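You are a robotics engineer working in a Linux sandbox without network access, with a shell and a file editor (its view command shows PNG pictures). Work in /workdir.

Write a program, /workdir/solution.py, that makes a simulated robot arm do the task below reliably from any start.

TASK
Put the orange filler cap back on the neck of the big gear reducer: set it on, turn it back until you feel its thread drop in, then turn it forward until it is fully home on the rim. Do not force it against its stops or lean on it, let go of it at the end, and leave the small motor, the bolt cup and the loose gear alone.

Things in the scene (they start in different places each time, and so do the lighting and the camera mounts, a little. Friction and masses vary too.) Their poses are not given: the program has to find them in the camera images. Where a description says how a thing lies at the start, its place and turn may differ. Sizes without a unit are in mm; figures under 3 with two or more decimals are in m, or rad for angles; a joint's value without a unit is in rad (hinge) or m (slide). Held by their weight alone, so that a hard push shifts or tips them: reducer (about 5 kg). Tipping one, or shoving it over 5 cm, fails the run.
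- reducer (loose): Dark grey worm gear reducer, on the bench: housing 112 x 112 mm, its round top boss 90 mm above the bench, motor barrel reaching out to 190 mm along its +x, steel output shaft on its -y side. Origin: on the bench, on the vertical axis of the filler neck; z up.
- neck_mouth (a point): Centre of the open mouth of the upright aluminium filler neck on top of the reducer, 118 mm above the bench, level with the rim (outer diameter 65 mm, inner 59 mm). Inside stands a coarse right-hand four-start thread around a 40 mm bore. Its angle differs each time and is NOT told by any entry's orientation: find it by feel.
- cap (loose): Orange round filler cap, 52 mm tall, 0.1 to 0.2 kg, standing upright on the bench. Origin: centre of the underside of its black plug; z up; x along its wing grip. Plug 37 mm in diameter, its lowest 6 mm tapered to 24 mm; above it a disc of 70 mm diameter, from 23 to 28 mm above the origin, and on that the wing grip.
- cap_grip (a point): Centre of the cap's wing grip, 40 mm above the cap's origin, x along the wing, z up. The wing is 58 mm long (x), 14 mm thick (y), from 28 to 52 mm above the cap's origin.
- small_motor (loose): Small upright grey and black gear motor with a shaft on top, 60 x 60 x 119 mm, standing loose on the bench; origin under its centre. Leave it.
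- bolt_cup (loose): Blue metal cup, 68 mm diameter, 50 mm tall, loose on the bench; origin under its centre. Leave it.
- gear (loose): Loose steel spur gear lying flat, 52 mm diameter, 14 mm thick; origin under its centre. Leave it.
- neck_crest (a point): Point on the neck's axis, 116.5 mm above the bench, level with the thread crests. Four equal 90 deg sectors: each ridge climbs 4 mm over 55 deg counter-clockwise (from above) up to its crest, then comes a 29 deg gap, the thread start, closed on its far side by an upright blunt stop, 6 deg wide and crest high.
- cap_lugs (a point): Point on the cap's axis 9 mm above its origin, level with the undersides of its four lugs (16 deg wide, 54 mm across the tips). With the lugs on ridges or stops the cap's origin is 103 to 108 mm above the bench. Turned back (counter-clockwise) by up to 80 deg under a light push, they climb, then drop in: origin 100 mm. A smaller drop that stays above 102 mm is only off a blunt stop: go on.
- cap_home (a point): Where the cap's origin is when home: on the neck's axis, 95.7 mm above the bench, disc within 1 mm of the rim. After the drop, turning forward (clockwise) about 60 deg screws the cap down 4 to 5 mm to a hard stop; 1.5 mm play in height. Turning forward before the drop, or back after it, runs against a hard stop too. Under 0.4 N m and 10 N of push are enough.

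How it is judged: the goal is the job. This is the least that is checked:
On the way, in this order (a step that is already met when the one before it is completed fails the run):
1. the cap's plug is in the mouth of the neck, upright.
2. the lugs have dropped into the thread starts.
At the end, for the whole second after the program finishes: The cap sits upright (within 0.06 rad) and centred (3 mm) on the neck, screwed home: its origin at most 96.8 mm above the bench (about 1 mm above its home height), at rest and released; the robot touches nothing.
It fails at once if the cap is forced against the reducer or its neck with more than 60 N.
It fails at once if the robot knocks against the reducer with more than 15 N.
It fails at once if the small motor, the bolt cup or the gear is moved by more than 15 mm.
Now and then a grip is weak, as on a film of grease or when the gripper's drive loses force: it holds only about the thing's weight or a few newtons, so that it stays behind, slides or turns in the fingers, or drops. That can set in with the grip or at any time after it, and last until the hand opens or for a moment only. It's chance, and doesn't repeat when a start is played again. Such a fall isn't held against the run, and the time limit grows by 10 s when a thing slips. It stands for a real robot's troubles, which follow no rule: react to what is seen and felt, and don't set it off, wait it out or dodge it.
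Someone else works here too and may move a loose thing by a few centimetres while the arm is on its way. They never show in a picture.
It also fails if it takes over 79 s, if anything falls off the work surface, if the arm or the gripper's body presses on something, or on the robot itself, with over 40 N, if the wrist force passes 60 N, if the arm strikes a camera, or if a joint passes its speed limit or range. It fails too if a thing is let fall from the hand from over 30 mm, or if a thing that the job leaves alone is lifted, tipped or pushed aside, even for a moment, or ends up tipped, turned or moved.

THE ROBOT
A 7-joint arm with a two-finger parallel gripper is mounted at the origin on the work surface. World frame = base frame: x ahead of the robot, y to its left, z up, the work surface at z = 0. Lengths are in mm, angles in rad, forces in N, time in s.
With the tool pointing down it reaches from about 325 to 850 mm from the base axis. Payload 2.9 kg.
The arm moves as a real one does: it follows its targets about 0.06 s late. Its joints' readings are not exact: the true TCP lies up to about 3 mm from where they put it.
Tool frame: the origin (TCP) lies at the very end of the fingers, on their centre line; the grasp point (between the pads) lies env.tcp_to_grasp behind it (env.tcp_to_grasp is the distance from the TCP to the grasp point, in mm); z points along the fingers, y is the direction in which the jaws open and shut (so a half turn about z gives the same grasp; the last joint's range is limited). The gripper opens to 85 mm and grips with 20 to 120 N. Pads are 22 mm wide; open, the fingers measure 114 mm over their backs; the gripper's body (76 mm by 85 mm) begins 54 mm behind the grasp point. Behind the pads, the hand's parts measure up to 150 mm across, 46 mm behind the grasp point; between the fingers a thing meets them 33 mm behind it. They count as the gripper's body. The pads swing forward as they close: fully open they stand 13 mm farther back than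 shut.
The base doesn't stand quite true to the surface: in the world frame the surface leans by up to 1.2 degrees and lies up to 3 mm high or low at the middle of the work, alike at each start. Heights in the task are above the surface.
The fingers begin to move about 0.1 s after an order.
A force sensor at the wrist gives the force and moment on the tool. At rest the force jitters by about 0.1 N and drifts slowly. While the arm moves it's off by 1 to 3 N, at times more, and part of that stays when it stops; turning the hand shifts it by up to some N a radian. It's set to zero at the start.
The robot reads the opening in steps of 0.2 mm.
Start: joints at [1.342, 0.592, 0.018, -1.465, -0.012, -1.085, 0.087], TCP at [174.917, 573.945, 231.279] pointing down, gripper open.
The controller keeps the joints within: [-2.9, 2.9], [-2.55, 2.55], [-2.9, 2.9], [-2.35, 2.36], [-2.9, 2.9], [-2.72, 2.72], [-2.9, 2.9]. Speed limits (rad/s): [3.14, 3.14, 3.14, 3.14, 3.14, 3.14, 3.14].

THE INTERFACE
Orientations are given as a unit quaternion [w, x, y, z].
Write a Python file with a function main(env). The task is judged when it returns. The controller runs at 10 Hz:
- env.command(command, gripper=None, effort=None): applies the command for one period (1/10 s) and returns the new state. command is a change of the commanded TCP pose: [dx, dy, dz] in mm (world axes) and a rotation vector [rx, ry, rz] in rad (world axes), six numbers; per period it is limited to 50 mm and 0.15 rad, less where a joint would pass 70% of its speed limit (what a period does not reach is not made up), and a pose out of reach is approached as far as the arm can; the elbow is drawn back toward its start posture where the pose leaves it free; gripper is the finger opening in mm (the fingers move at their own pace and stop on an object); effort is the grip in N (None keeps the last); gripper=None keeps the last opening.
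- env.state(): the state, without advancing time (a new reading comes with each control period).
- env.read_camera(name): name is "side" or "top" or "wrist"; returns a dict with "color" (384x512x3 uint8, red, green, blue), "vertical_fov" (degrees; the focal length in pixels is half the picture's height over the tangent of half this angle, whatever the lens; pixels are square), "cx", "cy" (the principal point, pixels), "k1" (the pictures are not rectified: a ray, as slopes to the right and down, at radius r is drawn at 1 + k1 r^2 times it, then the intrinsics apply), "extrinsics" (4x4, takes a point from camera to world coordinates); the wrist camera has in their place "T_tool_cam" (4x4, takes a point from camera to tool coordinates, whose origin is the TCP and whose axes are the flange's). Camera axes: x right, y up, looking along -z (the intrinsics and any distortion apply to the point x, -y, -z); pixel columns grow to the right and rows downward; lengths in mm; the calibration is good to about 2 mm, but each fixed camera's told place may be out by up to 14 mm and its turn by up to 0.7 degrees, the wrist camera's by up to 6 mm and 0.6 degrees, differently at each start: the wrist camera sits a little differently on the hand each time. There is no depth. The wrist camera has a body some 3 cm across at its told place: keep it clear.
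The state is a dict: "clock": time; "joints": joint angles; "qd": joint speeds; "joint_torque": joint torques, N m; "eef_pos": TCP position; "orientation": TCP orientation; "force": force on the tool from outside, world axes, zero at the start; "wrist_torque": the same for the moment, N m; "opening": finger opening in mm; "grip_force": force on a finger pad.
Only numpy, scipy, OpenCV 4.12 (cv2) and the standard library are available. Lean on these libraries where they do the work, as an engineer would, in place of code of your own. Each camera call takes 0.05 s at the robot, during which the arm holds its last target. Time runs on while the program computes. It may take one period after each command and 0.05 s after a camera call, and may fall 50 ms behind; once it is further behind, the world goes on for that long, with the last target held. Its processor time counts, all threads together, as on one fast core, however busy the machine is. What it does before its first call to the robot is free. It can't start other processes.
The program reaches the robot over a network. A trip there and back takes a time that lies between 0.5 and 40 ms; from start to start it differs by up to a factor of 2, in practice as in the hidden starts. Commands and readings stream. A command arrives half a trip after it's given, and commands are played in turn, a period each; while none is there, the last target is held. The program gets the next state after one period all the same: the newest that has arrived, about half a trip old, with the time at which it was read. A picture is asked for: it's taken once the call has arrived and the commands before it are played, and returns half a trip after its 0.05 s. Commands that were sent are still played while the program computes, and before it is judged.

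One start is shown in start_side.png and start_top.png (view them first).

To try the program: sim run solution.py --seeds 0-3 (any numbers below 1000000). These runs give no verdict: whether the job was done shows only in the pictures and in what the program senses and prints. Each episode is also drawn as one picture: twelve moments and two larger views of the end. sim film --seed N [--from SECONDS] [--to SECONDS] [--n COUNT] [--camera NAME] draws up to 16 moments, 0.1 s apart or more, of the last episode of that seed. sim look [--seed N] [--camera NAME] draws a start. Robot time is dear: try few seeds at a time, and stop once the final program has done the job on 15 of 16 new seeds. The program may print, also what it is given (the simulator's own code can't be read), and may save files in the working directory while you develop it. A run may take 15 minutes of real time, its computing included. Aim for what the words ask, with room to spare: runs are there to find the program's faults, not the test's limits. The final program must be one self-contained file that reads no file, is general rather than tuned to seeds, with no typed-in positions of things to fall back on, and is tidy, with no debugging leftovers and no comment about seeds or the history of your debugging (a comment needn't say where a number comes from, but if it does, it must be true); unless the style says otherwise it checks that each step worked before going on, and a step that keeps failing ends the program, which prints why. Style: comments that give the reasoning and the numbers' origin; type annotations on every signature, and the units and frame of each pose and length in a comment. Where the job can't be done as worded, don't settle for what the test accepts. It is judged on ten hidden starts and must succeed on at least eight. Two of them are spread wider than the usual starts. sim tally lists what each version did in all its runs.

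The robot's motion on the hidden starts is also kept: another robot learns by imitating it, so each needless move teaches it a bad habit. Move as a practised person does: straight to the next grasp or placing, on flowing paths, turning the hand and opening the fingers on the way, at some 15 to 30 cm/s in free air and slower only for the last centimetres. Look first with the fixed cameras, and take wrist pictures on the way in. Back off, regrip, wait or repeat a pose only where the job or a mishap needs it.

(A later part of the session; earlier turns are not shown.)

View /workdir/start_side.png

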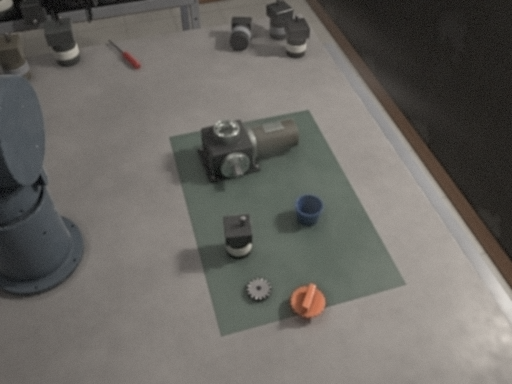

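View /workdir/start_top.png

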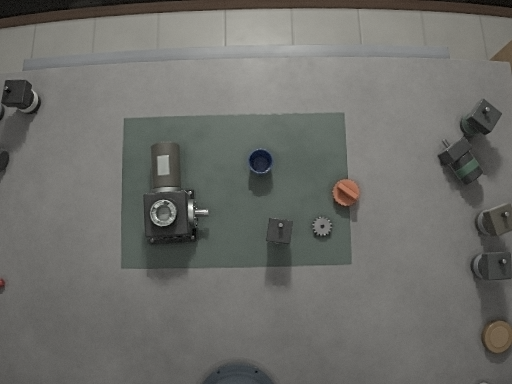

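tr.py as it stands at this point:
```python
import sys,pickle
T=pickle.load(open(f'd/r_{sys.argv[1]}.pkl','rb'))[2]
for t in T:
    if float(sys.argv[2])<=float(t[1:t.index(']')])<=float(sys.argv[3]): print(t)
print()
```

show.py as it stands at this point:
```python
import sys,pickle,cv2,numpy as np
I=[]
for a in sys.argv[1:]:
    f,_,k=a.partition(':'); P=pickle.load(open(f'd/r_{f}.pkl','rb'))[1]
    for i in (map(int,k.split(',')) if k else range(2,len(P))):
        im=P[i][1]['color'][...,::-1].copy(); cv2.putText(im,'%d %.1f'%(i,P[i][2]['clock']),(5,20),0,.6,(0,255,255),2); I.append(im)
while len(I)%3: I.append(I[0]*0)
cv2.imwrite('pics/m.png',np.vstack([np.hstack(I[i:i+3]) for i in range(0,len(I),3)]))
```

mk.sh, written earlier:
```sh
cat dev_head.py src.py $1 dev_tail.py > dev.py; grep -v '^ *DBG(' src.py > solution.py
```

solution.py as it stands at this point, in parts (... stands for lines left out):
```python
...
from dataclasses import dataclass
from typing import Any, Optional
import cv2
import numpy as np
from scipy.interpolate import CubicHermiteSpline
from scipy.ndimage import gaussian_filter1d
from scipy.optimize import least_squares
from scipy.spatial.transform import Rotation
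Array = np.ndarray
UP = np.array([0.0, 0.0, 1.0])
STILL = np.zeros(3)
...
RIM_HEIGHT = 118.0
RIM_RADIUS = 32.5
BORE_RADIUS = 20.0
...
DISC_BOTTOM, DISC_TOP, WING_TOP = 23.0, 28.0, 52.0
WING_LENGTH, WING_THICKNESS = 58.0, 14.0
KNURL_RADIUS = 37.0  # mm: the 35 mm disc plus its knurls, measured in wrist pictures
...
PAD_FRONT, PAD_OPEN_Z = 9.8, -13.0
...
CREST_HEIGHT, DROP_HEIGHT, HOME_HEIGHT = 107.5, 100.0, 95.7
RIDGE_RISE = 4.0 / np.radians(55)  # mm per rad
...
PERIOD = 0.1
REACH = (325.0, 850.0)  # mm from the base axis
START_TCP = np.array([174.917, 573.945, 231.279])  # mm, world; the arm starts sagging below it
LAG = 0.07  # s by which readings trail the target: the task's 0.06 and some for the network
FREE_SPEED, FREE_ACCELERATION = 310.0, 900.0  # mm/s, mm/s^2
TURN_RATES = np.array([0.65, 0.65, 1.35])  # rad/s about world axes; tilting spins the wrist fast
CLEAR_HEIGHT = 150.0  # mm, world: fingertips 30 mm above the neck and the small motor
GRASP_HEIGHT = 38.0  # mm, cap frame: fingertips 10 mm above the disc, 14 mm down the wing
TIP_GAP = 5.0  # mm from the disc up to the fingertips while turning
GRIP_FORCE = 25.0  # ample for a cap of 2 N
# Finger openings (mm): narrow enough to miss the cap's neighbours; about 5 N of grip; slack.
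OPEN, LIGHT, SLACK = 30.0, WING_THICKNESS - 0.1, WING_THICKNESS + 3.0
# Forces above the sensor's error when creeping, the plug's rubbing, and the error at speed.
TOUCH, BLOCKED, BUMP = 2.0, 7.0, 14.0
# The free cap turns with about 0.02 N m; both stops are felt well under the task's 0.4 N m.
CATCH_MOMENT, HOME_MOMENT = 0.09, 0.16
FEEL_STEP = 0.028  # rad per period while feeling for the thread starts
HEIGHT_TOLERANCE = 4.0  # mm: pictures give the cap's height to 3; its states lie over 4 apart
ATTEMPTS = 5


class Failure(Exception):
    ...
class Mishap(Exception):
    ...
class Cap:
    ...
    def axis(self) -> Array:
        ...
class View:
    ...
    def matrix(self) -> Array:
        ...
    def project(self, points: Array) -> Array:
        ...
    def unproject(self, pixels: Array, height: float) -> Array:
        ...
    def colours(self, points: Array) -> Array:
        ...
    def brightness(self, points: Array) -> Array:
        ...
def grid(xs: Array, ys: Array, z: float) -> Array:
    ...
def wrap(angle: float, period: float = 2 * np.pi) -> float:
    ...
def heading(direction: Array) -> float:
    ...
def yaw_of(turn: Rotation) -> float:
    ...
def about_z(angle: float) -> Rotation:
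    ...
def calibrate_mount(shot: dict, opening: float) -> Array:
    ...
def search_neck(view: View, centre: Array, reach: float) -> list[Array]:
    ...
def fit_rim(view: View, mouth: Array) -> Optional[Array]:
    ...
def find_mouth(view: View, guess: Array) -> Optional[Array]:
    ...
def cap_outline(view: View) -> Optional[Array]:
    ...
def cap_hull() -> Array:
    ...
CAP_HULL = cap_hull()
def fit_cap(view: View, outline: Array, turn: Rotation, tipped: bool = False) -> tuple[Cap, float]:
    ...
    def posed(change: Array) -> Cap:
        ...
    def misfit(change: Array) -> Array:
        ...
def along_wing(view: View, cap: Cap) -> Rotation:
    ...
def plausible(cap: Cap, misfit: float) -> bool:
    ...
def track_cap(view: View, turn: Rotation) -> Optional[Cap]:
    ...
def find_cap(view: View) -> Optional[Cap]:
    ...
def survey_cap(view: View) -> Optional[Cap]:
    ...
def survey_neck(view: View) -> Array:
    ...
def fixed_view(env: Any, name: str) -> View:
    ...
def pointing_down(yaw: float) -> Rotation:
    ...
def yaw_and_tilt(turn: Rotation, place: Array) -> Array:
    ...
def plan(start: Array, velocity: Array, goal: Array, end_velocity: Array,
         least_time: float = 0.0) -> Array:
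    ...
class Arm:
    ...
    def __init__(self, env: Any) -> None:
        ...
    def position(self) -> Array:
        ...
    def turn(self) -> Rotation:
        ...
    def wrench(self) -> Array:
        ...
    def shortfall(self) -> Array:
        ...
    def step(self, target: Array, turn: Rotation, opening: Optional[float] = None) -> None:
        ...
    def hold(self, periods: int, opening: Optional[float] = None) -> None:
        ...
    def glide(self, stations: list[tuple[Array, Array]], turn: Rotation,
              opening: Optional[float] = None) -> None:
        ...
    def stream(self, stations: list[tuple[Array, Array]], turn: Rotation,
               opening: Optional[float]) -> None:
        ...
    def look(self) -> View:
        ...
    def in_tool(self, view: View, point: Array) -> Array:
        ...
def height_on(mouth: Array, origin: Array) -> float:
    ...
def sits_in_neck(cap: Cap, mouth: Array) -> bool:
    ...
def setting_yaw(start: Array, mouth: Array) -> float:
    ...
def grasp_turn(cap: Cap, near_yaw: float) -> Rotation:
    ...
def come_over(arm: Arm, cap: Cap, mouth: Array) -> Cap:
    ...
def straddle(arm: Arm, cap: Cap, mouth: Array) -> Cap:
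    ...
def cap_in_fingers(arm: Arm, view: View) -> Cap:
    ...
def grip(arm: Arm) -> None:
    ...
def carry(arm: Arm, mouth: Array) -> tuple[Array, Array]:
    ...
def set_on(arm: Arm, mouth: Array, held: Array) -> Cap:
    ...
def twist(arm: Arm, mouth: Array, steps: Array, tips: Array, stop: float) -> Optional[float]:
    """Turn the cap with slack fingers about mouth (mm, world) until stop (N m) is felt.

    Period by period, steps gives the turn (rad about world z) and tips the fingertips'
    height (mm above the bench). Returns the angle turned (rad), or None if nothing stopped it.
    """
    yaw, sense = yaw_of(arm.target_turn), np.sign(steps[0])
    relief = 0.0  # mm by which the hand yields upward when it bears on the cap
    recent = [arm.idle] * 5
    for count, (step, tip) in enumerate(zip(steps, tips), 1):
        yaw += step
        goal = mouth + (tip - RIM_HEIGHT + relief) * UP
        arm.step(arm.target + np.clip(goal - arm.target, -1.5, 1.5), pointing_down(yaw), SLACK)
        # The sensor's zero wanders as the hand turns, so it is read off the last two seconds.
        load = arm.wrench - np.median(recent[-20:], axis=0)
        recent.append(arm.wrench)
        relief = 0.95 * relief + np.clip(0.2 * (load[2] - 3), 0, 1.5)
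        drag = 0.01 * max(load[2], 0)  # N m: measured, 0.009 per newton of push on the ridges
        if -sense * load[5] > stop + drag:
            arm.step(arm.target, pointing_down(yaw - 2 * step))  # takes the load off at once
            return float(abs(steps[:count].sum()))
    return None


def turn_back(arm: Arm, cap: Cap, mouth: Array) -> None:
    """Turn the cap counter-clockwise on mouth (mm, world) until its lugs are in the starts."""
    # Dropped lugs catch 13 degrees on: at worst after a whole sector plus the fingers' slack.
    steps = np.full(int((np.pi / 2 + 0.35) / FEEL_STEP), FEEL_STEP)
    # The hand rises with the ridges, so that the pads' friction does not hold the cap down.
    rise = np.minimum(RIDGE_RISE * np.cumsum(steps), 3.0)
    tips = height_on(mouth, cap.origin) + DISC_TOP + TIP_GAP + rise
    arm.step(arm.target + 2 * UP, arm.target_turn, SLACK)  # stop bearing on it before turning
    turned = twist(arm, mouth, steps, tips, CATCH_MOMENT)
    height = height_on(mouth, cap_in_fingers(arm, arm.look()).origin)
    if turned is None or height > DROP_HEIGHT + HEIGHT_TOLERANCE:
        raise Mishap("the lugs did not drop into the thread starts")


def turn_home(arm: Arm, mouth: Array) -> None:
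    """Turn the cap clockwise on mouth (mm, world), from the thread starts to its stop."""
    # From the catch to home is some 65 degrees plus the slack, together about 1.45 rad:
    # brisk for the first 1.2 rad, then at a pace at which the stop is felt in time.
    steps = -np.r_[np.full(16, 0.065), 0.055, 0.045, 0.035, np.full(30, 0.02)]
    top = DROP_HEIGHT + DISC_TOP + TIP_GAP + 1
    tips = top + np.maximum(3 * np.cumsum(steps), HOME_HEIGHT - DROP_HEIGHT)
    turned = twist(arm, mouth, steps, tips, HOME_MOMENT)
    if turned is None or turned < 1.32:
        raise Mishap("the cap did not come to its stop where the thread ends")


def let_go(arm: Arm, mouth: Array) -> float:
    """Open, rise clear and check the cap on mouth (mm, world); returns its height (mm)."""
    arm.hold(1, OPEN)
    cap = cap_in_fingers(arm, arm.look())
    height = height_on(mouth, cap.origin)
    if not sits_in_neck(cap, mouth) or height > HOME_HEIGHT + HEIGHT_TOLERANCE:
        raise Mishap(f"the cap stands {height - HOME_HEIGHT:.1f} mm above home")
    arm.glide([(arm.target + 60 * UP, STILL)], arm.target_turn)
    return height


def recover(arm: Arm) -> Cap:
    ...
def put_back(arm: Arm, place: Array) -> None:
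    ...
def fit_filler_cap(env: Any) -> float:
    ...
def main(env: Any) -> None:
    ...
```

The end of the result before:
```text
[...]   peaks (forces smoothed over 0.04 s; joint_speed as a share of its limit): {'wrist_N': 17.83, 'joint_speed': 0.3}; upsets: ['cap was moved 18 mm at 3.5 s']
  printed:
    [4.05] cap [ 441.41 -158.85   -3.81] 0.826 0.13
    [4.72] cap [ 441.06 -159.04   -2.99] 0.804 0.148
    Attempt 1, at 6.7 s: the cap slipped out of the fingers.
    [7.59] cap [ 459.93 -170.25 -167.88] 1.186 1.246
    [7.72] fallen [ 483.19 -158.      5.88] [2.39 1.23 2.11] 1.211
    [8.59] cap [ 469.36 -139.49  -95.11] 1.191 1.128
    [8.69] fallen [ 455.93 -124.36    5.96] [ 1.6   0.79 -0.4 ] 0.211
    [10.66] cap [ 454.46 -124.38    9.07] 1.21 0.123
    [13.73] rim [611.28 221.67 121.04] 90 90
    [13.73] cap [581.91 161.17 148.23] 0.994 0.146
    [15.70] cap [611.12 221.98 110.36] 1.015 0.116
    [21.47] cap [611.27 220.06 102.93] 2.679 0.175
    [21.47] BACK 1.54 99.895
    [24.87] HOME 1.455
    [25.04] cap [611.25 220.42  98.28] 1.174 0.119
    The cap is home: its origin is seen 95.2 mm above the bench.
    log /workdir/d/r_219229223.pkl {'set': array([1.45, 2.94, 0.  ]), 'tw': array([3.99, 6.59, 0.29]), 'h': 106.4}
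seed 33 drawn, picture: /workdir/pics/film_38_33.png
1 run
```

```bash
cd /workdir; python3 tr.py 219114840 17.7 22; python3 tr.py 219229223 15.4 16.3; python3 show.py 219136806:-1 219114840:-1,7;  python3 - <<'E'
import pickle,numpy as np
for f in ('219229223','219180206'):
    L=pickle.load(open(f'/workdir/d/r_{f}.pkl','rb'))[0]
    print([(round(s['clock'],1),s['force'].round()) for c,g,s in L if np.linalg.norm(s['force'])>8])
E
```

View /workdir/pics/m.png

```text
[17.77] tw 88.6 142.5 [0.11 0.02 0.06] [ 0.02 -0.01  0.4 ] -0.018 0.678 16.946
[17.88] tw 90.2 142.6 [-0.21 -0.    0.09] [0.1  0.38 0.66] -0.015 0.854 16.946
[17.98] tw 91.9 142.6 [-0.17  0.04  0.04] [-1.11  0.83  1.33] -0.027 1.266 16.946
[18.07] tw 93.5 142.6 [0.18 0.08 0.02] [-1.23  1.13  3.26] -0.08 2.979 16.946
[18.18] tw 95.1 142.7 [ 0.18  0.27 -0.03] [-1.9   1.91  4.2 ] -0.163 5.214 16.946
[18.34] cap [530.37  89.6  101.46] 1.633 0.109
[18.34] BACK 0.672 99.048
[18.44] tw 88.1 143.6 [-1.12 -2.8   2.42] [1.14 0.58 1.72] -0.005 0.547 16.946
[18.54] tw 84.4 144.2 [-1.33 -3.01  4.55] [-0.39  0.43  2.4 ] -0.008 0.0 16.946
[18.64] tw 80.7 142.1 [-1.7  -2.45  3.88] [-0.73 -0.2   1.75] 0.001 0.0 16.946
[18.74] tw 77.0 139.4 [-1.08 -1.42  2.74] [-0.03 -0.13  1.31] -0.0 0.0 16.946
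[18.84] tw 73.2 137.2 [-1.04 -1.09  2.05] [ 0.38 -0.28  1.47] 0.004 0.0 16.946
[18.94] tw 69.5 135.6 [-0.9  -1.    1.89] [-0.05 -0.15  1.27] 0.004 0.171 16.946
[19.04] tw 65.8 134.2 [-0.84 -1.01  1.58] [0.2  0.18 0.99] 0.002 0.177 16.946
[19.14] tw 62.1 133.3 [-0.69 -1.04  0.88] [-0.02 -0.09  0.41] -0.002 0.136 16.946
[19.24] tw 58.3 133.2 [-0.05 -0.84  0.91] [ 0.11 -0.41  0.07] 0.006 0.06 16.946
[19.34] tw 54.6 133.1 [ 0.64 -0.68  1.07] [ 0.02 -0.2   0.13] -0.004 0.081 16.946
[19.44] tw 50.9 133.0 [ 1.   -0.62  1.11] [-0.16  0.02 -0.27] 0.002 0.106 16.946
[19.54] tw 47.2 132.7 [ 1.08 -0.68  1.08] [ 0.14 -0.25  0.44] -0.004 0.097 16.946
[19.64] tw 43.4 132.5 [ 1.09 -0.68  1.01] [0.06 0.27 0.36] 0.004 0.096 16.946
[19.74] tw 39.7 132.3 [ 1.24 -0.68  0.98] [-0.3  -0.23 -0.58] 0.001 0.086 16.946
[19.84] tw 36.0 132.0 [ 1.41 -0.65  0.94] [ 0.61 -0.91  0.02] 0.002 0.079 16.946
[19.94] tw 32.3 131.8 [ 1.62 -0.64  0.96] [ 0.57 -0.17 -0.45] -0.001 0.093 16.946
[20.04] tw 29.1 131.6 [ 1.81 -0.6   0.9 ] [ 0.01 -0.29  0.37] 0.0 0.096 16.946
[20.14] tw 26.5 131.4 [ 1.76 -0.69  0.8 ] [0.21 0.32 0.35] 0.001 0.123 16.946
[20.24] tw 24.5 131.3 [ 1.62 -0.68  0.8 ] [ 0.33 -0.3   0.38] 0.001 0.113 16.946
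[20.34] tw 23.4 131.2 [ 0.77 -0.68  0.82] [-0.17 -0.35 -0.21] 0.002 0.063 16.946
[20.44] tw 22.2 131.0 [-0.47 -0.3   0.64] [-0.37 -0.36  0.21] -0.007 0.089 16.946
[20.54] tw 21.1 130.1 [-0.49  0.31 -0.15] [-0.08 -0.11  0.45] -0.005 0.087 16.946
[20.64] tw 19.9 129.3 [-0.65  0.59 -0.89] [-0.03 -0.12  0.28] 0.008 0.157 16.946
[20.74] tw 18.8 129.2 [-0.58  0.56 -0.94] [ 0.49 -0.6  -0.35] 0.014 0.32 16.946
[20.84] tw 17.7 129.5 [-0.54  0.73 -0.63] [ 0.75 -0.61 -0.44] 0.005 0.307 16.946
[20.94] tw 16.5 129.6 [-0.48  0.79 -0.41] [ 0.58 -0.73 -0.36] 0.017 0.444 16.946
[21.04] tw 15.4 129.7 [-0.47  0.82 -0.27] [ 1.16 -0.52 -0.81] 0.035 1.173 16.946
[21.14] tw 14.2 129.8 [-0.36  0.79 -0.11] [ 1.59 -0.62 -0.43] 0.067 2.073 16.946
[21.24] tw 13.1 129.8 [-0.26  0.65 -0.03] [ 2.27 -1.65 -1.79] 0.13 3.776 16.946
[21.34] tw 11.9 129.8 [-0.06  0.23 -0.01] [ 2.27 -0.4  -2.02] 0.171 4.961 16.946
[21.44] HOME 1.395
[21.61] cap [530.02  92.04  96.76] 0.238 0.097

[15.43] set 107.901 [ 0.15 -1.63  0.3 ] [-0.35 -0.27 -0.06] 3.435
[15.53] set 106.891 [ 0.   -0.47  0.09] [-0.18  0.21  0.27] 3.441
[15.63] set 106.422 [-0.2   0.08  0.42] [-1.03 -0.69  2.94] 3.972
[15.70] cap [611.12 221.98 110.36] 1.015 0.116
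[15.90] tw 67.7 145.9 [-0.86 -0.28 -0.58] [-0.52 -0.24  1.86] 0.001 0.0 16.946
[16.00] tw 69.3 146.1 [-0.72  0.16  1.11] [-0.36 -0.55  2.42] 0.001 0.0 16.946
[16.10] tw 70.9 145.4 [-0.85  3.35  1.85] [ 0.18 -0.56  3.03] -0.022 0.62 16.946
[16.20] tw 72.5 143.7 [-0.34  2.93  1.7 ] [-0.07 -0.23  2.63] -0.002 0.061 16.946
[16.30] tw 74.1 141.7 [-0.4   1.13  0.82] [-0.91  0.23  3.13] -0.01 0.491 16.946

[(5.5, array([-1.,  0.,  8.])), (19.8, array([-1., -1.,  8.])), (19.9, array([-1., -1.,  8.])), (21.3, array([-4., -1.,  8.])), (21.4, array([-4., -0.,  8.])), (24.9, array([-7.,  1., 10.])), (25.0, array([-10.,   1.,  13.]))]
[(23.6, array([-6., -1., 10.])), (23.7, array([-3., -2.,  8.]))]
```

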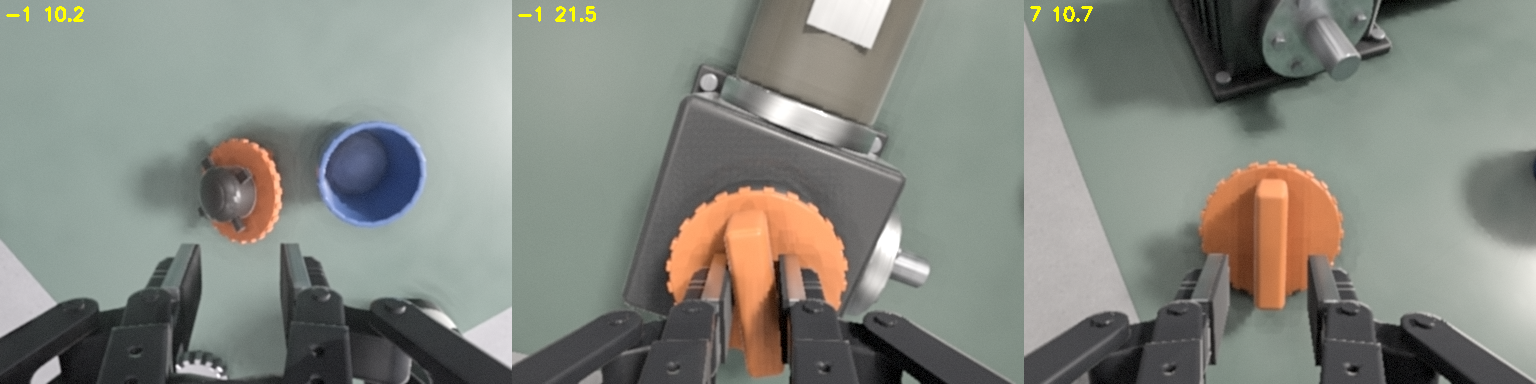

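```bash
cd /workdir; python3 - <<'E'
s=open('src.py').read()
def R(a,b):
    global s
    assert a in s,a; s=s.replace(a,b)
R("            arm.step(arm.target, pointing_down(yaw - 2 * step))  # takes the load off at once\n","")
R("tips, CATCH_MOMENT)\n","tips, CATCH_MOMENT)\n    arm.step(arm.target, about_z(-2 * FEEL_STEP) * arm.target_turn)  # takes the load off at once\n")
R("tips, HOME_MOMENT)\n","tips, HOME_MOMENT)\n    arm.step(arm.target, about_z(-steps[-1]) * arm.target_turn, OPEN)\n")
R("    arm.hold(1, OPEN)\n","")
R('from the thread starts to its stop."""','as far as its stop, and let go."""')
R('def let_go','def check_and_leave'); R('let_go(','check_and_leave(')
R('"""Open, rise clear and check the cap on mouth (mm, world); returns its height (mm)."""','"""Check that the cap is home on mouth (mm, world) and rise clear; returns its height (mm)."""')
R("0.09, 0.16","0.09, 0.15")
open('src.py','w').write(s)
E
cat > probe.py <<'E'
_co=come_over; _cl=check_and_leave; _Z=[]
def _touch(arm,p):
    arm.glide([(p+25*UP,-30*UP),(p+6*UP,-8*UP)],pointing_down(.3),0); arm.hold(1); f=arm.wrench[2]
    for i in range(30):
        arm.step(arm.target-.6*UP,arm.target_turn)
        if arm.wrench[2]-f>2.5: break
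    z=arm.position[2]; arm.step(arm.position+4*UP,arm.target_turn); arm.hold(2); arm.glide([(p+45*UP,STILL)],arm.target_turn); return z
def come_over(arm,cap,mouth):
    if not _Z:
        arm.glide([(mouth+[-25,0,60],STILL)],pointing_down(.3)); m=find_mouth(arm.look(),mouth); _Z.append(_touch(arm,m+[30,0,0]))
    return _co(arm,cap,mouth)
def check_and_leave(arm,mouth):
    h=_cl(arm,mouth); print('TOUCHED origin height',_touch(arm,mouth+30*UP)-52-_Z[0]+118,'rim',_Z[0]); return h
E
sh mk.sh probe.py; sim run dev.py --seeds 16,26 | grep -v '\] cap'; sed -n '1,75p;310,800p' solution.py; awk 'length>100' solution.py
```

```text
seed 16: ran (27.22 s)
  peaks (forces smoothed over 0.04 s; joint_speed as a share of its limit): {'wrist_N': 12.35, 'joint_speed': 0.28}; upsets: ['cap was moved 20 mm at 6.8 s']
  printed:
    [2.63] rim [436.93 163.11 119.93] 90 90
    Attempt 1, at 9.8 s: the cap slipped out of the fingers.
    [14.84] rim [437.58 160.77 119.42] 90 90
    [19.01] BACK 0.532 102.196
    [22.41] HOME 1.455
    TOUCHED origin height 95.78488560809417 rim 120.71649357733581
    The cap is home: its origin is seen 96.8 mm above the bench.
    log /workdir/d/r_219344809.pkl {'set': array([1.88, 8.7 , 0.  ]), 'tw': array([7.48, 9.05, 0.25]), 'h': 106.6}
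seed 26: ran (24.42 s)
  peaks (forces smoothed over 0.04 s; joint_speed as a share of its limit): {'wrist_N': 12.66, 'joint_speed': 0.47}
  printed:
    [2.99] rim [530.7   91.77 119.18] 90 90
    [10.60] rim [530.87  92.97 120.48] 90 89
    [15.83] BACK 0.728 98.819
    [19.23] HOME 1.455
    TOUCHED origin height 95.64978560221401 rim 120.83599096584005
    The cap is home: its origin is seen 94.2 mm above the bench.
    log /workdir/d/r_219328469.pkl {'set': array([2.92, 8.48, 0.  ]), 'tw': array([3.8 , 9.12, 0.25]), 'h': 104.3}
seed 16 drawn, picture: /workdir/pics/film_40_16.png
seed 26 drawn, picture: /workdir/pics/film_40_26.png
2 run
"""Put the filler cap on the reducer's neck, find the thread starts by feel, screw it home.

The top camera finds cap and neck roughly and the wrist camera refines both on the way in.
The arm's joints stick and slip by 2 to 3 mm, which on a firmly held cap means pushes of
some 30 N. So once the cap is set on, the fingers go slack and drive the wing as a spanner
does: the cap's own weight is the light push, and it climbs, drops and centres freely. The
wrist moment tells when the lugs catch in the thread starts and when the cap is home, and
the cap's height in a wrist picture confirms both.

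Lengths are in mm, angles in rad, forces in N, moments in N m and times in s. "World" is
the robot's base frame.
"""
from dataclasses import dataclass
from typing import Any, Optional

import cv2
import numpy as np
from scipy.interpolate import CubicHermiteSpline
from scipy.ndimage import gaussian_filter1d
from scipy.optimize import least_squares
from scipy.spatial.transform import Rotation

Array = np.ndarray
UP = np.array([0.0, 0.0, 1.0])
STILL = np.zeros(3)

# The neck, from the task (mm; heights above the bench).
RIM_HEIGHT = 118.0
RIM_RADIUS = 32.5
BORE_RADIUS = 20.0
# The cap, from the task (mm, cap frame).
DISC_BOTTOM, DISC_TOP, WING_TOP = 23.0, 28.0, 52.0
WING_LENGTH, WING_THICKNESS = 58.0, 14.0
KNURL_RADIUS = 37.0  # mm: the 35 mm disc plus its knurls, measured in wrist pictures
# Front inner corner of an open pad's tip (mm, tool frame): x measured in wrist
# pictures (the 22 mm pad's corners are rounded), z from the task.
PAD_FRONT, PAD_OPEN_Z = 9.8, -13.0
# The cap's origin on the neck, from the task (mm above the bench).
CREST_HEIGHT, DROP_HEIGHT, HOME_HEIGHT = 107.5, 100.0, 95.7
RIDGE_RISE = 4.0 / np.radians(55)  # mm per rad

# The robot, from the task.
PERIOD = 0.1
REACH = (325.0, 850.0)  # mm from the base axis
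START_TCP = np.array([174.917, 573.945, 231.279])  # mm, world; the arm starts sagging below it

LAG = 0.07  # s by which readings trail the target: the task's 0.06 and some for the network
FREE_SPEED, FREE_ACCELERATION = 310.0, 900.0  # mm/s, mm/s^2
TURN_RATES = np.array([0.65, 0.65, 1.35])  # rad/s about world axes; tilting spins the wrist fast
CLEAR_HEIGHT = 150.0  # mm, world: fingertips 30 mm above the neck and the small motor
GRASP_HEIGHT = 38.0  # mm, cap frame: fingertips 10 mm above the disc, 14 mm down the wing
TIP_GAP = 5.0  # mm from the disc up to the fingertips while turning
GRIP_FORCE = 25.0  # ample for a cap of 2 N
# Finger openings (mm): narrow enough to miss the cap's neighbours; about 5 N of grip; slack.
OPEN, LIGHT, SLACK = 30.0, WING_THICKNESS - 0.1, WING_THICKNESS + 3.0
# Forces above the sensor's error when creeping, the plug's rubbing, and the error at speed.
TOUCH, BLOCKED, BUMP = 2.0, 7.0, 14.0
# The free cap turns with about 0.02 N m; both stops are felt well under the task's 0.4 N m.
CATCH_MOMENT, HOME_MOMENT = 0.09, 0.15
FEEL_STEP = 0.028  # rad per period while feeling for the thread starts
HEIGHT_TOLERANCE = 4.0  # mm: pictures give the cap's height to 3; its states lie over 4 apart
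ATTEMPTS = 5


class Failure(Exception):
    """The job cannot go on; the message says why."""


class Mishap(Exception):
    """A step did not work but can be tried again; the message says what was wrong."""


@dataclass
class Cap:
    """The cap's pose."""
        return None
    cap, _ = fit_cap(view, outline, turn)
    cap, misfit = fit_cap(view, outline, along_wing(view, cap))
    return cap if plausible(cap, misfit) else None


def find_cap(view: View) -> Optional[Cap]:
    """The cap, upright or fallen, in a wrist picture from above; None if none fits."""
    upright, outline = track_cap(view, about_z(heading(view.pose[:3, 1]))), cap_outline(view)
    if upright or outline is None:
        return upright
    # A fallen cap rests on its disc's edge and its plug, leaning 0.75 rad by their sizes.
    starts = [Rotation.from_euler("zyz", [spin, 0.75, lean])
              for lean in np.arange(6) * np.pi / 3 for spin in (0, np.pi / 2)]
    cap, misfit = min((fit_cap(view, outline, turn, tipped=True) for turn in starts),
                      key=lambda fit: fit[1])
    return cap if plausible(cap, misfit) and 0.3 < cap.axis[2] < 0.98 else None


def survey_cap(view: View) -> Optional[Cap]:
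    """The cap, roughly and taken to stand on the bench; None if it is not in the picture."""
    outline = cap_outline(view)
    if outline is None:
        return None
    origin = view.unproject(outline, DISC_TOP).mean(0) - DISC_TOP * UP
    return Cap(origin, along_wing(view, Cap(origin, Rotation.identity())))


def survey_neck(view: View) -> Array:
    """The mouth (mm, world), roughly, from a fixed camera's picture."""
    mouths = search_neck(view, np.array([np.mean(REACH), 0.0]), 420)
    if not mouths:
        raise Failure("the reducer's neck is nowhere to be seen")
    return mouths[0]


def fixed_view(env: Any, name: str) -> View:
    """A fixed camera's picture, in the world frame."""
    shot = env.read_camera(name)
    return View(shot, np.array(shot["extrinsics"]))


# ---------------------------------------------------------------- moving

def pointing_down(yaw: float) -> Rotation:
    """Tool orientation (world) with the fingers down and the tool's x at yaw (rad)."""
    return Rotation.from_euler("xz", [np.pi, yaw])


def yaw_and_tilt(turn: Rotation, place: Array) -> Array:
    """A tool orientation (world) as [tilt about x, tilt about y, yaw] (rad, world axes).

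    The yaw is the one within half a turn of the bearing of the TCP's place (mm, world), so
    that blending two such triples never winds the last joint through its limit.
    """
    tilt, _ = Rotation.align_vectors(turn.apply(UP), -UP)
    yaw = heading(place) + wrap(yaw_of(tilt.inv() * turn) - heading(place))
    return np.r_[tilt.as_rotvec()[:2], yaw]


def plan(start: Array, velocity: Array, goal: Array, end_velocity: Array,
         least_time: float = 0.0) -> Array:
    """One point per period on the quickest cubic within the limits (mm and mm/s, world)."""
    for count in range(max(2, int(np.ceil(least_time / PERIOD))), 80):
        times = PERIOD * np.arange(count + 1)
        path = CubicHermiteSpline(times[[0, -1]], [start, goal], [velocity, end_velocity])
        if (np.linalg.norm(path(times[1:], 1), axis=1).max() <= FREE_SPEED
                and np.linalg.norm(path(times, 2), axis=1).max() <= FREE_ACCELERATION):
            break
    points = path(times[1:])
    # A long path that cuts close to the base is bowed outward to stay within reach.
    radii = np.hypot(*points[:, :2].T)
    bow = max(0.0, REACH[0] + 35 - radii.min()) * np.sin(np.pi * times[1:] / times[-1]) ** 2
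    points[:, :2] *= (1 + bow / radii)[:, None]
    return points


class Arm:
    """Keeps the commanded pose, streams motions and takes wrist pictures."""

    def __init__(self, env: Any) -> None:
        self.env = env
        self.state = env.state()
        self.target = START_TCP.copy()  # wanted TCP (mm, world)
        self.target_turn = pointing_down(yaw_of(self.turn))  # wanted orientation (world)
        self.velocity = STILL  # of the target (mm/s, world)
        self.trim = np.zeros(3)  # added to the target against joint friction (mm, world)
        self.carrying = False
        self.idle = self.wrench  # the force sensor's latest reading in free air
        self.mount = calibrate_mount(env.read_camera("wrist"), self.state["opening"])

    @property
    def position(self) -> Array:
        """Measured TCP (mm, world)."""
        return np.array(self.state["eef_pos"])

    @property
    def turn(self) -> Rotation:
        """Measured tool orientation (world)."""
        return Rotation.from_quat(self.state["orientation"], scalar_first=True)

    @property
    def wrench(self) -> Array:
        """Force (N) and moment (N m) on the tool, in world axes."""
        return np.r_[self.state["force"], self.state["wrist_torque"]]

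    @property
    def shortfall(self) -> Array:
        """From the TCP to where it should be by now (mm, world)."""
        return self.target - LAG * self.velocity - self.position

    def step(self, target: Array, turn: Rotation, opening: Optional[float] = None) -> None:
        """Spend one period going to a TCP pose (mm, world); opening is in mm."""
        # Friction leaves the TCP up to 5 mm off, and a leaky trim takes most of that out.
        # At speed the uncertain lag would swamp that error.
        trim = 0.85 * self.trim
        if np.linalg.norm(self.velocity) < 100:
            trim += 0.25 * np.clip(self.shortfall, -3, 3)
        shift = target - self.target
        spin = (turn * self.target_turn.inv()).as_rotvec()
        self.state = self.env.command(np.r_[shift + trim - self.trim, spin], opening, GRIP_FORCE)
        self.target, self.target_turn = np.array(target), turn
        self.velocity, self.trim = shift / PERIOD, trim
        if self.carrying and self.state["opening"] < WING_THICKNESS - 4:
            self.carrying = False
            raise Mishap("the cap slipped out of the fingers")

    def hold(self, periods: int, opening: Optional[float] = None) -> None:
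        """Keep the pose for some periods while the fingers move to opening (mm)."""
        for _ in range(periods):
            self.step(self.target, self.target_turn, opening)

    def glide(self, stations: list[tuple[Array, Array]], turn: Rotation,
              opening: Optional[float] = None) -> None:
        """Flow through stations (TCP in mm, velocity in mm/s; world), turning on the way."""
        for _ in range(3):
            self.stream(stations, turn, opening)
            lean = np.linalg.norm(self.turn.apply(UP) - turn.apply(UP))
            if np.linalg.norm(self.shortfall) < 12 and lean < 0.03:
                self.velocity, self.idle = stations[-1][1], self.wrench
                return
            # The controller drops what it cannot follow, so go on from where the arm really is.
            self.hold(3)
            self.target, self.target_turn = self.position - self.trim, self.turn
            stations = [(stations[-1][0], STILL)]
        raise Failure("the arm cannot reach where it has to go")

    def stream(self, stations: list[tuple[Array, Array]], turn: Rotation,
               opening: Optional[float]) -> None:
        """Play one planned motion of glide, stopping if the hand meets something."""
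        first = yaw_and_tilt(self.target_turn, self.target)
        spin = yaw_and_tilt(turn, stations[-1][0]) - first
        turning_time = 1.5 * np.linalg.norm(spin / TURN_RATES)  # eased: the peak is 1.5 x mean
        points: list[Array] = []
        for here, there in zip([(self.target, self.velocity)] + stations, stations):
            least_time = turning_time - PERIOD * len(points) if there is stations[-1] else 0.0
            points.extend(plan(*here, *there, least_time))
        for count, point in enumerate(points, 1):
            share = count / len(points)
            *tilt, yaw = first + share * share * (3 - 2 * share) * spin
            self.step(point, Rotation.from_rotvec([*tilt, 0]) * pointing_down(yaw), opening)
            if (self.idle - self.wrench)[:3] @ self.velocity > BUMP * np.linalg.norm(self.velocity):
                self.step(self.position, self.target_turn)
                self.velocity = STILL
                raise Mishap("the hand met something on its way")

    def look(self) -> View:
        """A wrist picture, in the world frame."""
        position, turn = self.position, self.turn
        shot = self.env.read_camera("wrist")
        self.state = self.env.state()
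        share = 0.25  # measured: the exposure lies about this far between the two readings
        tool = np.eye(4)
        tool[:3, :3] = ((self.turn * turn.inv()) ** share * turn).as_matrix()
        tool[:3, 3] = position + share * (self.position - position)
        return View(shot, tool @ self.mount)

    def in_tool(self, view: View, point: Array) -> Array:
        """A point (mm, world) in the tool frame (mm) as it stood for a wrist picture."""
        return (self.mount @ np.linalg.solve(view.pose, np.r_[point, 1]))[:3]


# ---------------------------------------------------------------- the job

def height_on(mouth: Array, origin: Array) -> float:
    """Height (mm) above the bench of the cap's origin, judged by the mouth (both mm, world)."""
    return float(origin[2] - mouth[2] + RIM_HEIGHT)


def sits_in_neck(cap: Cap, mouth: Array) -> bool:
    """Whether the cap's plug stands in the bore under mouth (mm, world)."""
    return bool(np.hypot(*(cap.origin - mouth)[:2]) < 6 and cap.axis[2] > 0.98
                and HOME_HEIGHT - 8 < height_on(mouth, cap.origin) < CREST_HEIGHT + HEIGHT_TOLERANCE)


def setting_yaw(start: Array, mouth: Array) -> float:
    """Tool yaw (rad, world) for setting the cap on mouth, coming from start (both mm, world).

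    The camera should face the way the hand comes, to see the neck past the held cap; but
    the last joint must keep 1.9 of its 2.9 rad for turning back.
    """
    radial = heading(mouth)
    return radial + float(np.clip(wrap(heading(mouth - start) - radial), -0.8, 0.8))


def grasp_turn(cap: Cap, near_yaw: float) -> Rotation:
    """Of the two tool orientations (world) that grasp the wing, the one nearer near_yaw (rad)."""
    radial = heading(cap.origin)  # the last joint is at zero with the tool's x this way
    near_yaw = radial + np.clip(wrap(near_yaw - radial), -1.1, 1.1)
    return min((cap.turn * pointing_down(yaw) for yaw in (0, np.pi)),
               key=lambda turn: abs(wrap(yaw_of(turn) - near_yaw)))


def come_over(arm: Arm, cap: Cap, mouth: Array) -> Cap:
    """Fly over the roughly known cap and see how it lies; mouth is in mm, world."""
    # Take the grasp that leaves least turning for the carry, or on the neck room both ways.
    near_yaw = min(setting_yaw(cap.origin, mouth), heading(cap.origin) + 0.8)
    if sits_in_neck(cap, mouth):
        near_yaw = heading(mouth) - 0.3
    for _ in range(3):
        # Arrive going down, above the small motor's top: it may stand right beside the cap.
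        above = np.r_[cap.origin[:2], max(CLEAR_HEIGHT, cap.origin[2] + 120)]
        speed = min(110.0, 2 * np.linalg.norm(above - arm.target))  # mm/s
        arm.glide([(above, -speed * UP)], pointing_down(yaw_of(grasp_turn(cap, near_yaw))), OPEN)
        view = arm.look()
        if found := find_cap(view):
            return found
        cap = survey_cap(view)
        if cap is None:
            raise Mishap("the cap is not where it was seen")
    raise Failure("the cap lies in no way in which its wing can be grasped")


def straddle(arm: Arm, cap: Cap, mouth: Array) -> Cap:
    """Bring the open fingers round the wing, looking 25 mm above it; mouth is in mm, world."""
    # The hand leans as a fallen cap does, with its body some 130 mm and the wrist joint some
    # 375 mm out along the cap's axis.
    body, wrist = cap.origin + np.outer([130, 375], cap.axis)  # mm, world
    if np.hypot(*wrist[:2]) > REACH[1] - 15:
        raise Failure("the cap lies out of reach")
    if body[2] < RIM_HEIGHT and np.hypot(*(body - mouth)[:2]) < 115:
        raise Failure("the cap has fallen leaning toward the reducer, too close for the hand")
    for _ in range(4):
        arm.glide([(cap.origin + (WING_TOP + 25) * cap.axis, -70 * cap.axis)],
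                  grasp_turn(cap, yaw_of(arm.target_turn)), OPEN)
        cap = track_cap(arm.look(), cap.turn)
        if cap is None:
            break
        # The open fingers clear the wing by 8 mm a side; if it has moved, line up again.
        turn = grasp_turn(cap, yaw_of(arm.target_turn))
        aside = np.linalg.norm(np.cross(cap.origin - arm.position, cap.axis))
        if aside < 6 and (turn * arm.target_turn.inv()).magnitude() < 0.25:
            arm.glide([(cap.origin + GRASP_HEIGHT * cap.axis, STILL)], turn)
            return cap
    raise Mishap("the cap moved from under the hand")


def cap_in_fingers(arm: Arm, view: View) -> Cap:
    """The upright cap between the fingers, from a wrist picture."""
    cap = track_cap(view, about_z(yaw_of(arm.turn)))
    if cap is None:
        raise Mishap("the cap is not seen upright between the fingers")
    return cap


def grip(arm: Arm) -> None:
    """Close the fingers on the wing, and once more if the grip is weak."""
    for opening in [0.0] * 5 + [OPEN] * 2 + [0.0] * 5:
        arm.hold(1, opening)
        firm = opening == 0 and arm.state["grip_force"] > 0.6 * GRIP_FORCE
        if firm and abs(arm.state["opening"] - WING_THICKNESS) < 2:
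            arm.carrying = True
            return
    raise Mishap("the fingers did not close firmly on the wing")


def carry(arm: Arm, mouth: Array) -> tuple[Array, Array]:
    """Carry the cap up to mouth (mm, world).

    Returns the mouth as seen now (mm, world) and the cap's origin in the hand (mm, tool
    frame). Both come from one picture, so the camera's errors cancel between them.
    """
    over_neck = np.hypot(*(mouth - arm.target)[:2]) < RIM_RADIUS  # backing off to try again
    yaw = yaw_of(arm.target_turn) if over_neck else setting_yaw(arm.target, mouth)
    bearing = yaw + np.clip(wrap(heading(mouth - arm.target) - yaw), -0.6, 0.6)
    inward = about_z(bearing).apply([1.0, 0.0, 0.0])
    # From 68 mm short the neck shows past the disc; the plug then passes 25 mm above the rim.
    lookout = mouth - 68 * inward + (25 + GRASP_HEIGHT) * UP
    lift = max(CLEAR_HEIGHT - 20 - arm.target[2], 25)  # mm straight up, past any neighbour
    stations = [(arm.target + lift * UP, 2 * lift * UP), (lookout, 70 * inward)]
    for _ in range(2):
        arm.glide(stations, pointing_down(yaw))
        view = arm.look()
        seen = find_mouth(view, mouth)
        if seen is not None:
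            return seen, arm.in_tool(view, cap_in_fingers(arm, view).origin)
        stations = [(lookout - 25 * inward + 110 * UP, STILL)]  # a wider view, if it was moved
    raise Failure("the wrist camera cannot find the neck")


def set_on(arm: Arm, mouth: Array, held: Array) -> Cap:
    """Lower the cap, held at held (mm, tool frame), into mouth (mm, world) until it rests."""
    turn = arm.target_turn
    offset = turn.apply(held)  # from the TCP to the cap's origin (mm, world)
    arm.glide([(mouth + 8 * UP - offset, -30 * UP)], turn)
    free = []  # readings while the plug is still clear of the neck
    for count in range(36):
        height = height_on(mouth, arm.position + offset)
        force = (arm.wrench - arm.idle)[:3]
        # The taper may rub on its way in; only below that does a light force mean the lugs.
        if (force[2] > TOUCH and height < CREST_HEIGHT + 1.5) or height < DROP_HEIGHT:
            break
        if force[2] > BLOCKED:
            arm.step(arm.position + 3 * UP, turn)
            break
        if 0 < count <= 3:
            free.append(arm.wrench)
            arm.idle = np.median(free, axis=0)
        # With the plug in the mouth the grip is eased, so that the wing slides rather than leans.
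        sink = 2.4 if height > CREST_HEIGHT + 6 else 0.8  # mm
        give = np.clip(0.05 * force[:2], -0.5, 0.5)  # mm: follows the taper's side force
        arm.step(arm.target + np.r_[give, -sink], turn, LIGHT if height < RIM_HEIGHT - 2 else None)
    cap = cap_in_fingers(arm, arm.look())
    if not sits_in_neck(cap, mouth):
        raise Mishap("the plug did not go into the neck")
    arm.carrying = False
    return cap


def twist(arm: Arm, mouth: Array, steps: Array, tips: Array, stop: float) -> Optional[float]:
    """Turn the cap with slack fingers about mouth (mm, world) until stop (N m) is felt.

    Period by period, steps gives the turn (rad about world z) and tips the fingertips'
    height (mm above the bench). Returns the angle turned (rad), or None if nothing stopped it.
    """
    yaw, sense = yaw_of(arm.target_turn), np.sign(steps[0])
    relief = 0.0  # mm by which the hand yields upward when it bears on the cap
    recent = [arm.idle] * 5
    for count, (step, tip) in enumerate(zip(steps, tips), 1):
        yaw += step
        goal = mouth + (tip - RIM_HEIGHT + relief) * UP
        arm.step(arm.target + np.clip(goal - arm.target, -1.5, 1.5), pointing_down(yaw), SLACK)
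        # The sensor's zero wanders as the hand turns, so it is read off the last two seconds.
        load = arm.wrench - np.median(recent[-20:], axis=0)
        recent.append(arm.wrench)
        relief = 0.95 * relief + np.clip(0.2 * (load[2] - 3), 0, 1.5)
        drag = 0.01 * max(load[2], 0)  # N m: measured, 0.009 per newton of push on the ridges
        if -sense * load[5] > stop + drag:
            return float(abs(steps[:count].sum()))
    return None


def turn_back(arm: Arm, cap: Cap, mouth: Array) -> None:
    """Turn the cap counter-clockwise on mouth (mm, world) until its lugs are in the starts."""
    # Dropped lugs catch 13 degrees on: at worst after a whole sector plus the fingers' slack.
    steps = np.full(int((np.pi / 2 + 0.35) / FEEL_STEP), FEEL_STEP)
    # The hand rises with the ridges, so that the pads' friction does not hold the cap down.
    rise = np.minimum(RIDGE_RISE * np.cumsum(steps), 3.0)
    tips = height_on(mouth, cap.origin) + DISC_TOP + TIP_GAP + rise
    arm.step(arm.target + 2 * UP, arm.target_turn, SLACK)  # stop bearing on it before turning
    turned = twist(arm, mouth, steps, tips, CATCH_MOMENT)
    arm.step(arm.target, about_z(-2 * FEEL_STEP) * arm.target_turn)  # takes the load off at once
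    height = height_on(mouth, cap_in_fingers(arm, arm.look()).origin)
    if turned is None or height > DROP_HEIGHT + HEIGHT_TOLERANCE:
        raise Mishap("the lugs did not drop into the thread starts")


def turn_home(arm: Arm, mouth: Array) -> None:
    """Turn the cap clockwise on mouth (mm, world), as far as its stop, and let go."""
    # From the catch to home is some 65 degrees plus the slack, together about 1.45 rad:
    # brisk for the first 1.2 rad, then at a pace at which the stop is felt in time.
    steps = -np.r_[np.full(16, 0.065), 0.055, 0.045, 0.035, np.full(30, 0.02)]
    top = DROP_HEIGHT + DISC_TOP + TIP_GAP + 1
    tips = top + np.maximum(3 * np.cumsum(steps), HOME_HEIGHT - DROP_HEIGHT)
    turned = twist(arm, mouth, steps, tips, HOME_MOMENT)
    arm.step(arm.target, about_z(-steps[-1]) * arm.target_turn, OPEN)
    if turned is None or turned < 1.32:
        raise Mishap("the cap did not come to its stop where the thread ends")


def check_and_leave(arm: Arm, mouth: Array) -> float:
    """Check that the cap is home on mouth (mm, world) and rise clear; returns its height (mm)."""
    cap = cap_in_fingers(arm, arm.look())
    height = height_on(mouth, cap.origin)
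    if not sits_in_neck(cap, mouth) or height > HOME_HEIGHT + HEIGHT_TOLERANCE:
        raise Mishap(f"the cap stands {height - HOME_HEIGHT:.1f} mm above home")
    arm.glide([(arm.target + 60 * UP, STILL)], arm.target_turn)
    return height


def recover(arm: Arm) -> Cap:
    """After a mishap, rise clear and find the cap again."""
    if abs(arm.state["opening"] - WING_THICKNESS) < 4:  # the wing may still be between the pads
        arm.hold(2, OPEN)
    # Coast to a stop high enough for a wide view; a falling cap comes to rest meanwhile.
    height = np.clip(arm.target[2] + 90, CLEAR_HEIGHT + 40, CLEAR_HEIGHT + 100)  # mm, world
    arm.glide([(np.r_[(arm.target + 0.15 * arm.velocity)[:2], height], STILL)],
              pointing_down(yaw_of(arm.target_turn)), OPEN)
    view = arm.look()
    cap = find_cap(view) or survey_cap(view) or survey_cap(fixed_view(arm.env, "side"))
    if cap is None:
        arm.glide([(START_TCP, STILL)], pointing_down(heading(START_TCP)))  # out of the top view
        cap = survey_cap(fixed_view(arm.env, "top"))
    if cap is None:
        raise Failure("the cap is lost from sight")
    return cap


def put_back(arm: Arm, place: Array) -> None:
    """Stand a badly held cap on the bench at place (mm, world), to be grasped afresh."""
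    arm.glide([(arm.target + 35 * UP, 60 * UP), (np.r_[place[:2], CLEAR_HEIGHT + 10], -110 * UP),
               (place + (WING_TOP + 6) * UP, -20 * UP)], arm.target_turn, 0.0)
    while arm.target[2] > place[2] + DISC_TOP and (arm.wrench - arm.idle)[2] < 2 * TOUCH:
        arm.step(arm.target - 1.5 * UP, arm.target_turn, LIGHT)
    arm.carrying = False


def fit_filler_cap(env: Any) -> float:
    """Do the job, starting over from wherever a mishap leaves the cap; returns its height (mm)."""
    view = fixed_view(env, "top")
    cap, mouth = survey_cap(view) or survey_cap(fixed_view(env, "side")), survey_neck(view)
    if cap is None:
        raise Failure("the cap is nowhere to be seen")
    arm = Arm(env)
    gripped_in = 0  # the attempt in which the cap was last picked up
    for attempt in range(ATTEMPTS):
        try:
            if arm.carrying and attempt - gripped_in >= 2:
                put_back(arm, cap.origin)
            if not arm.carrying:
                cap = come_over(arm, recover(arm) if attempt else cap, mouth)
                cap = straddle(arm, cap, mouth)
                gripped_in = attempt
            seated = cap
            if not sits_in_neck(cap, mouth):
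                grip(arm)
                mouth, held = carry(arm, mouth)
                seated = set_on(arm, mouth, held)
            turn_back(arm, seated, mouth)
            turn_home(arm, mouth)
            return check_and_leave(arm, mouth)
        except Mishap as mishap:
            print(f"Attempt {attempt + 1}, at {arm.state['clock']:.1f} s: {mishap}.")
    raise Failure(f"all {ATTEMPTS} attempts went wrong")


def main(env: Any) -> None:
    """Do the job and say how it ended."""
    try:
        height = fit_filler_cap(env)
        print(f"The cap is home: its origin is seen {height:.1f} mm above the bench.")
    except Failure as failure:
        print(f"Stopped: {failure}.")
                and HOME_HEIGHT - 8 < height_on(mouth, cap.origin) < CREST_HEIGHT + HEIGHT_TOLERANCE)
```

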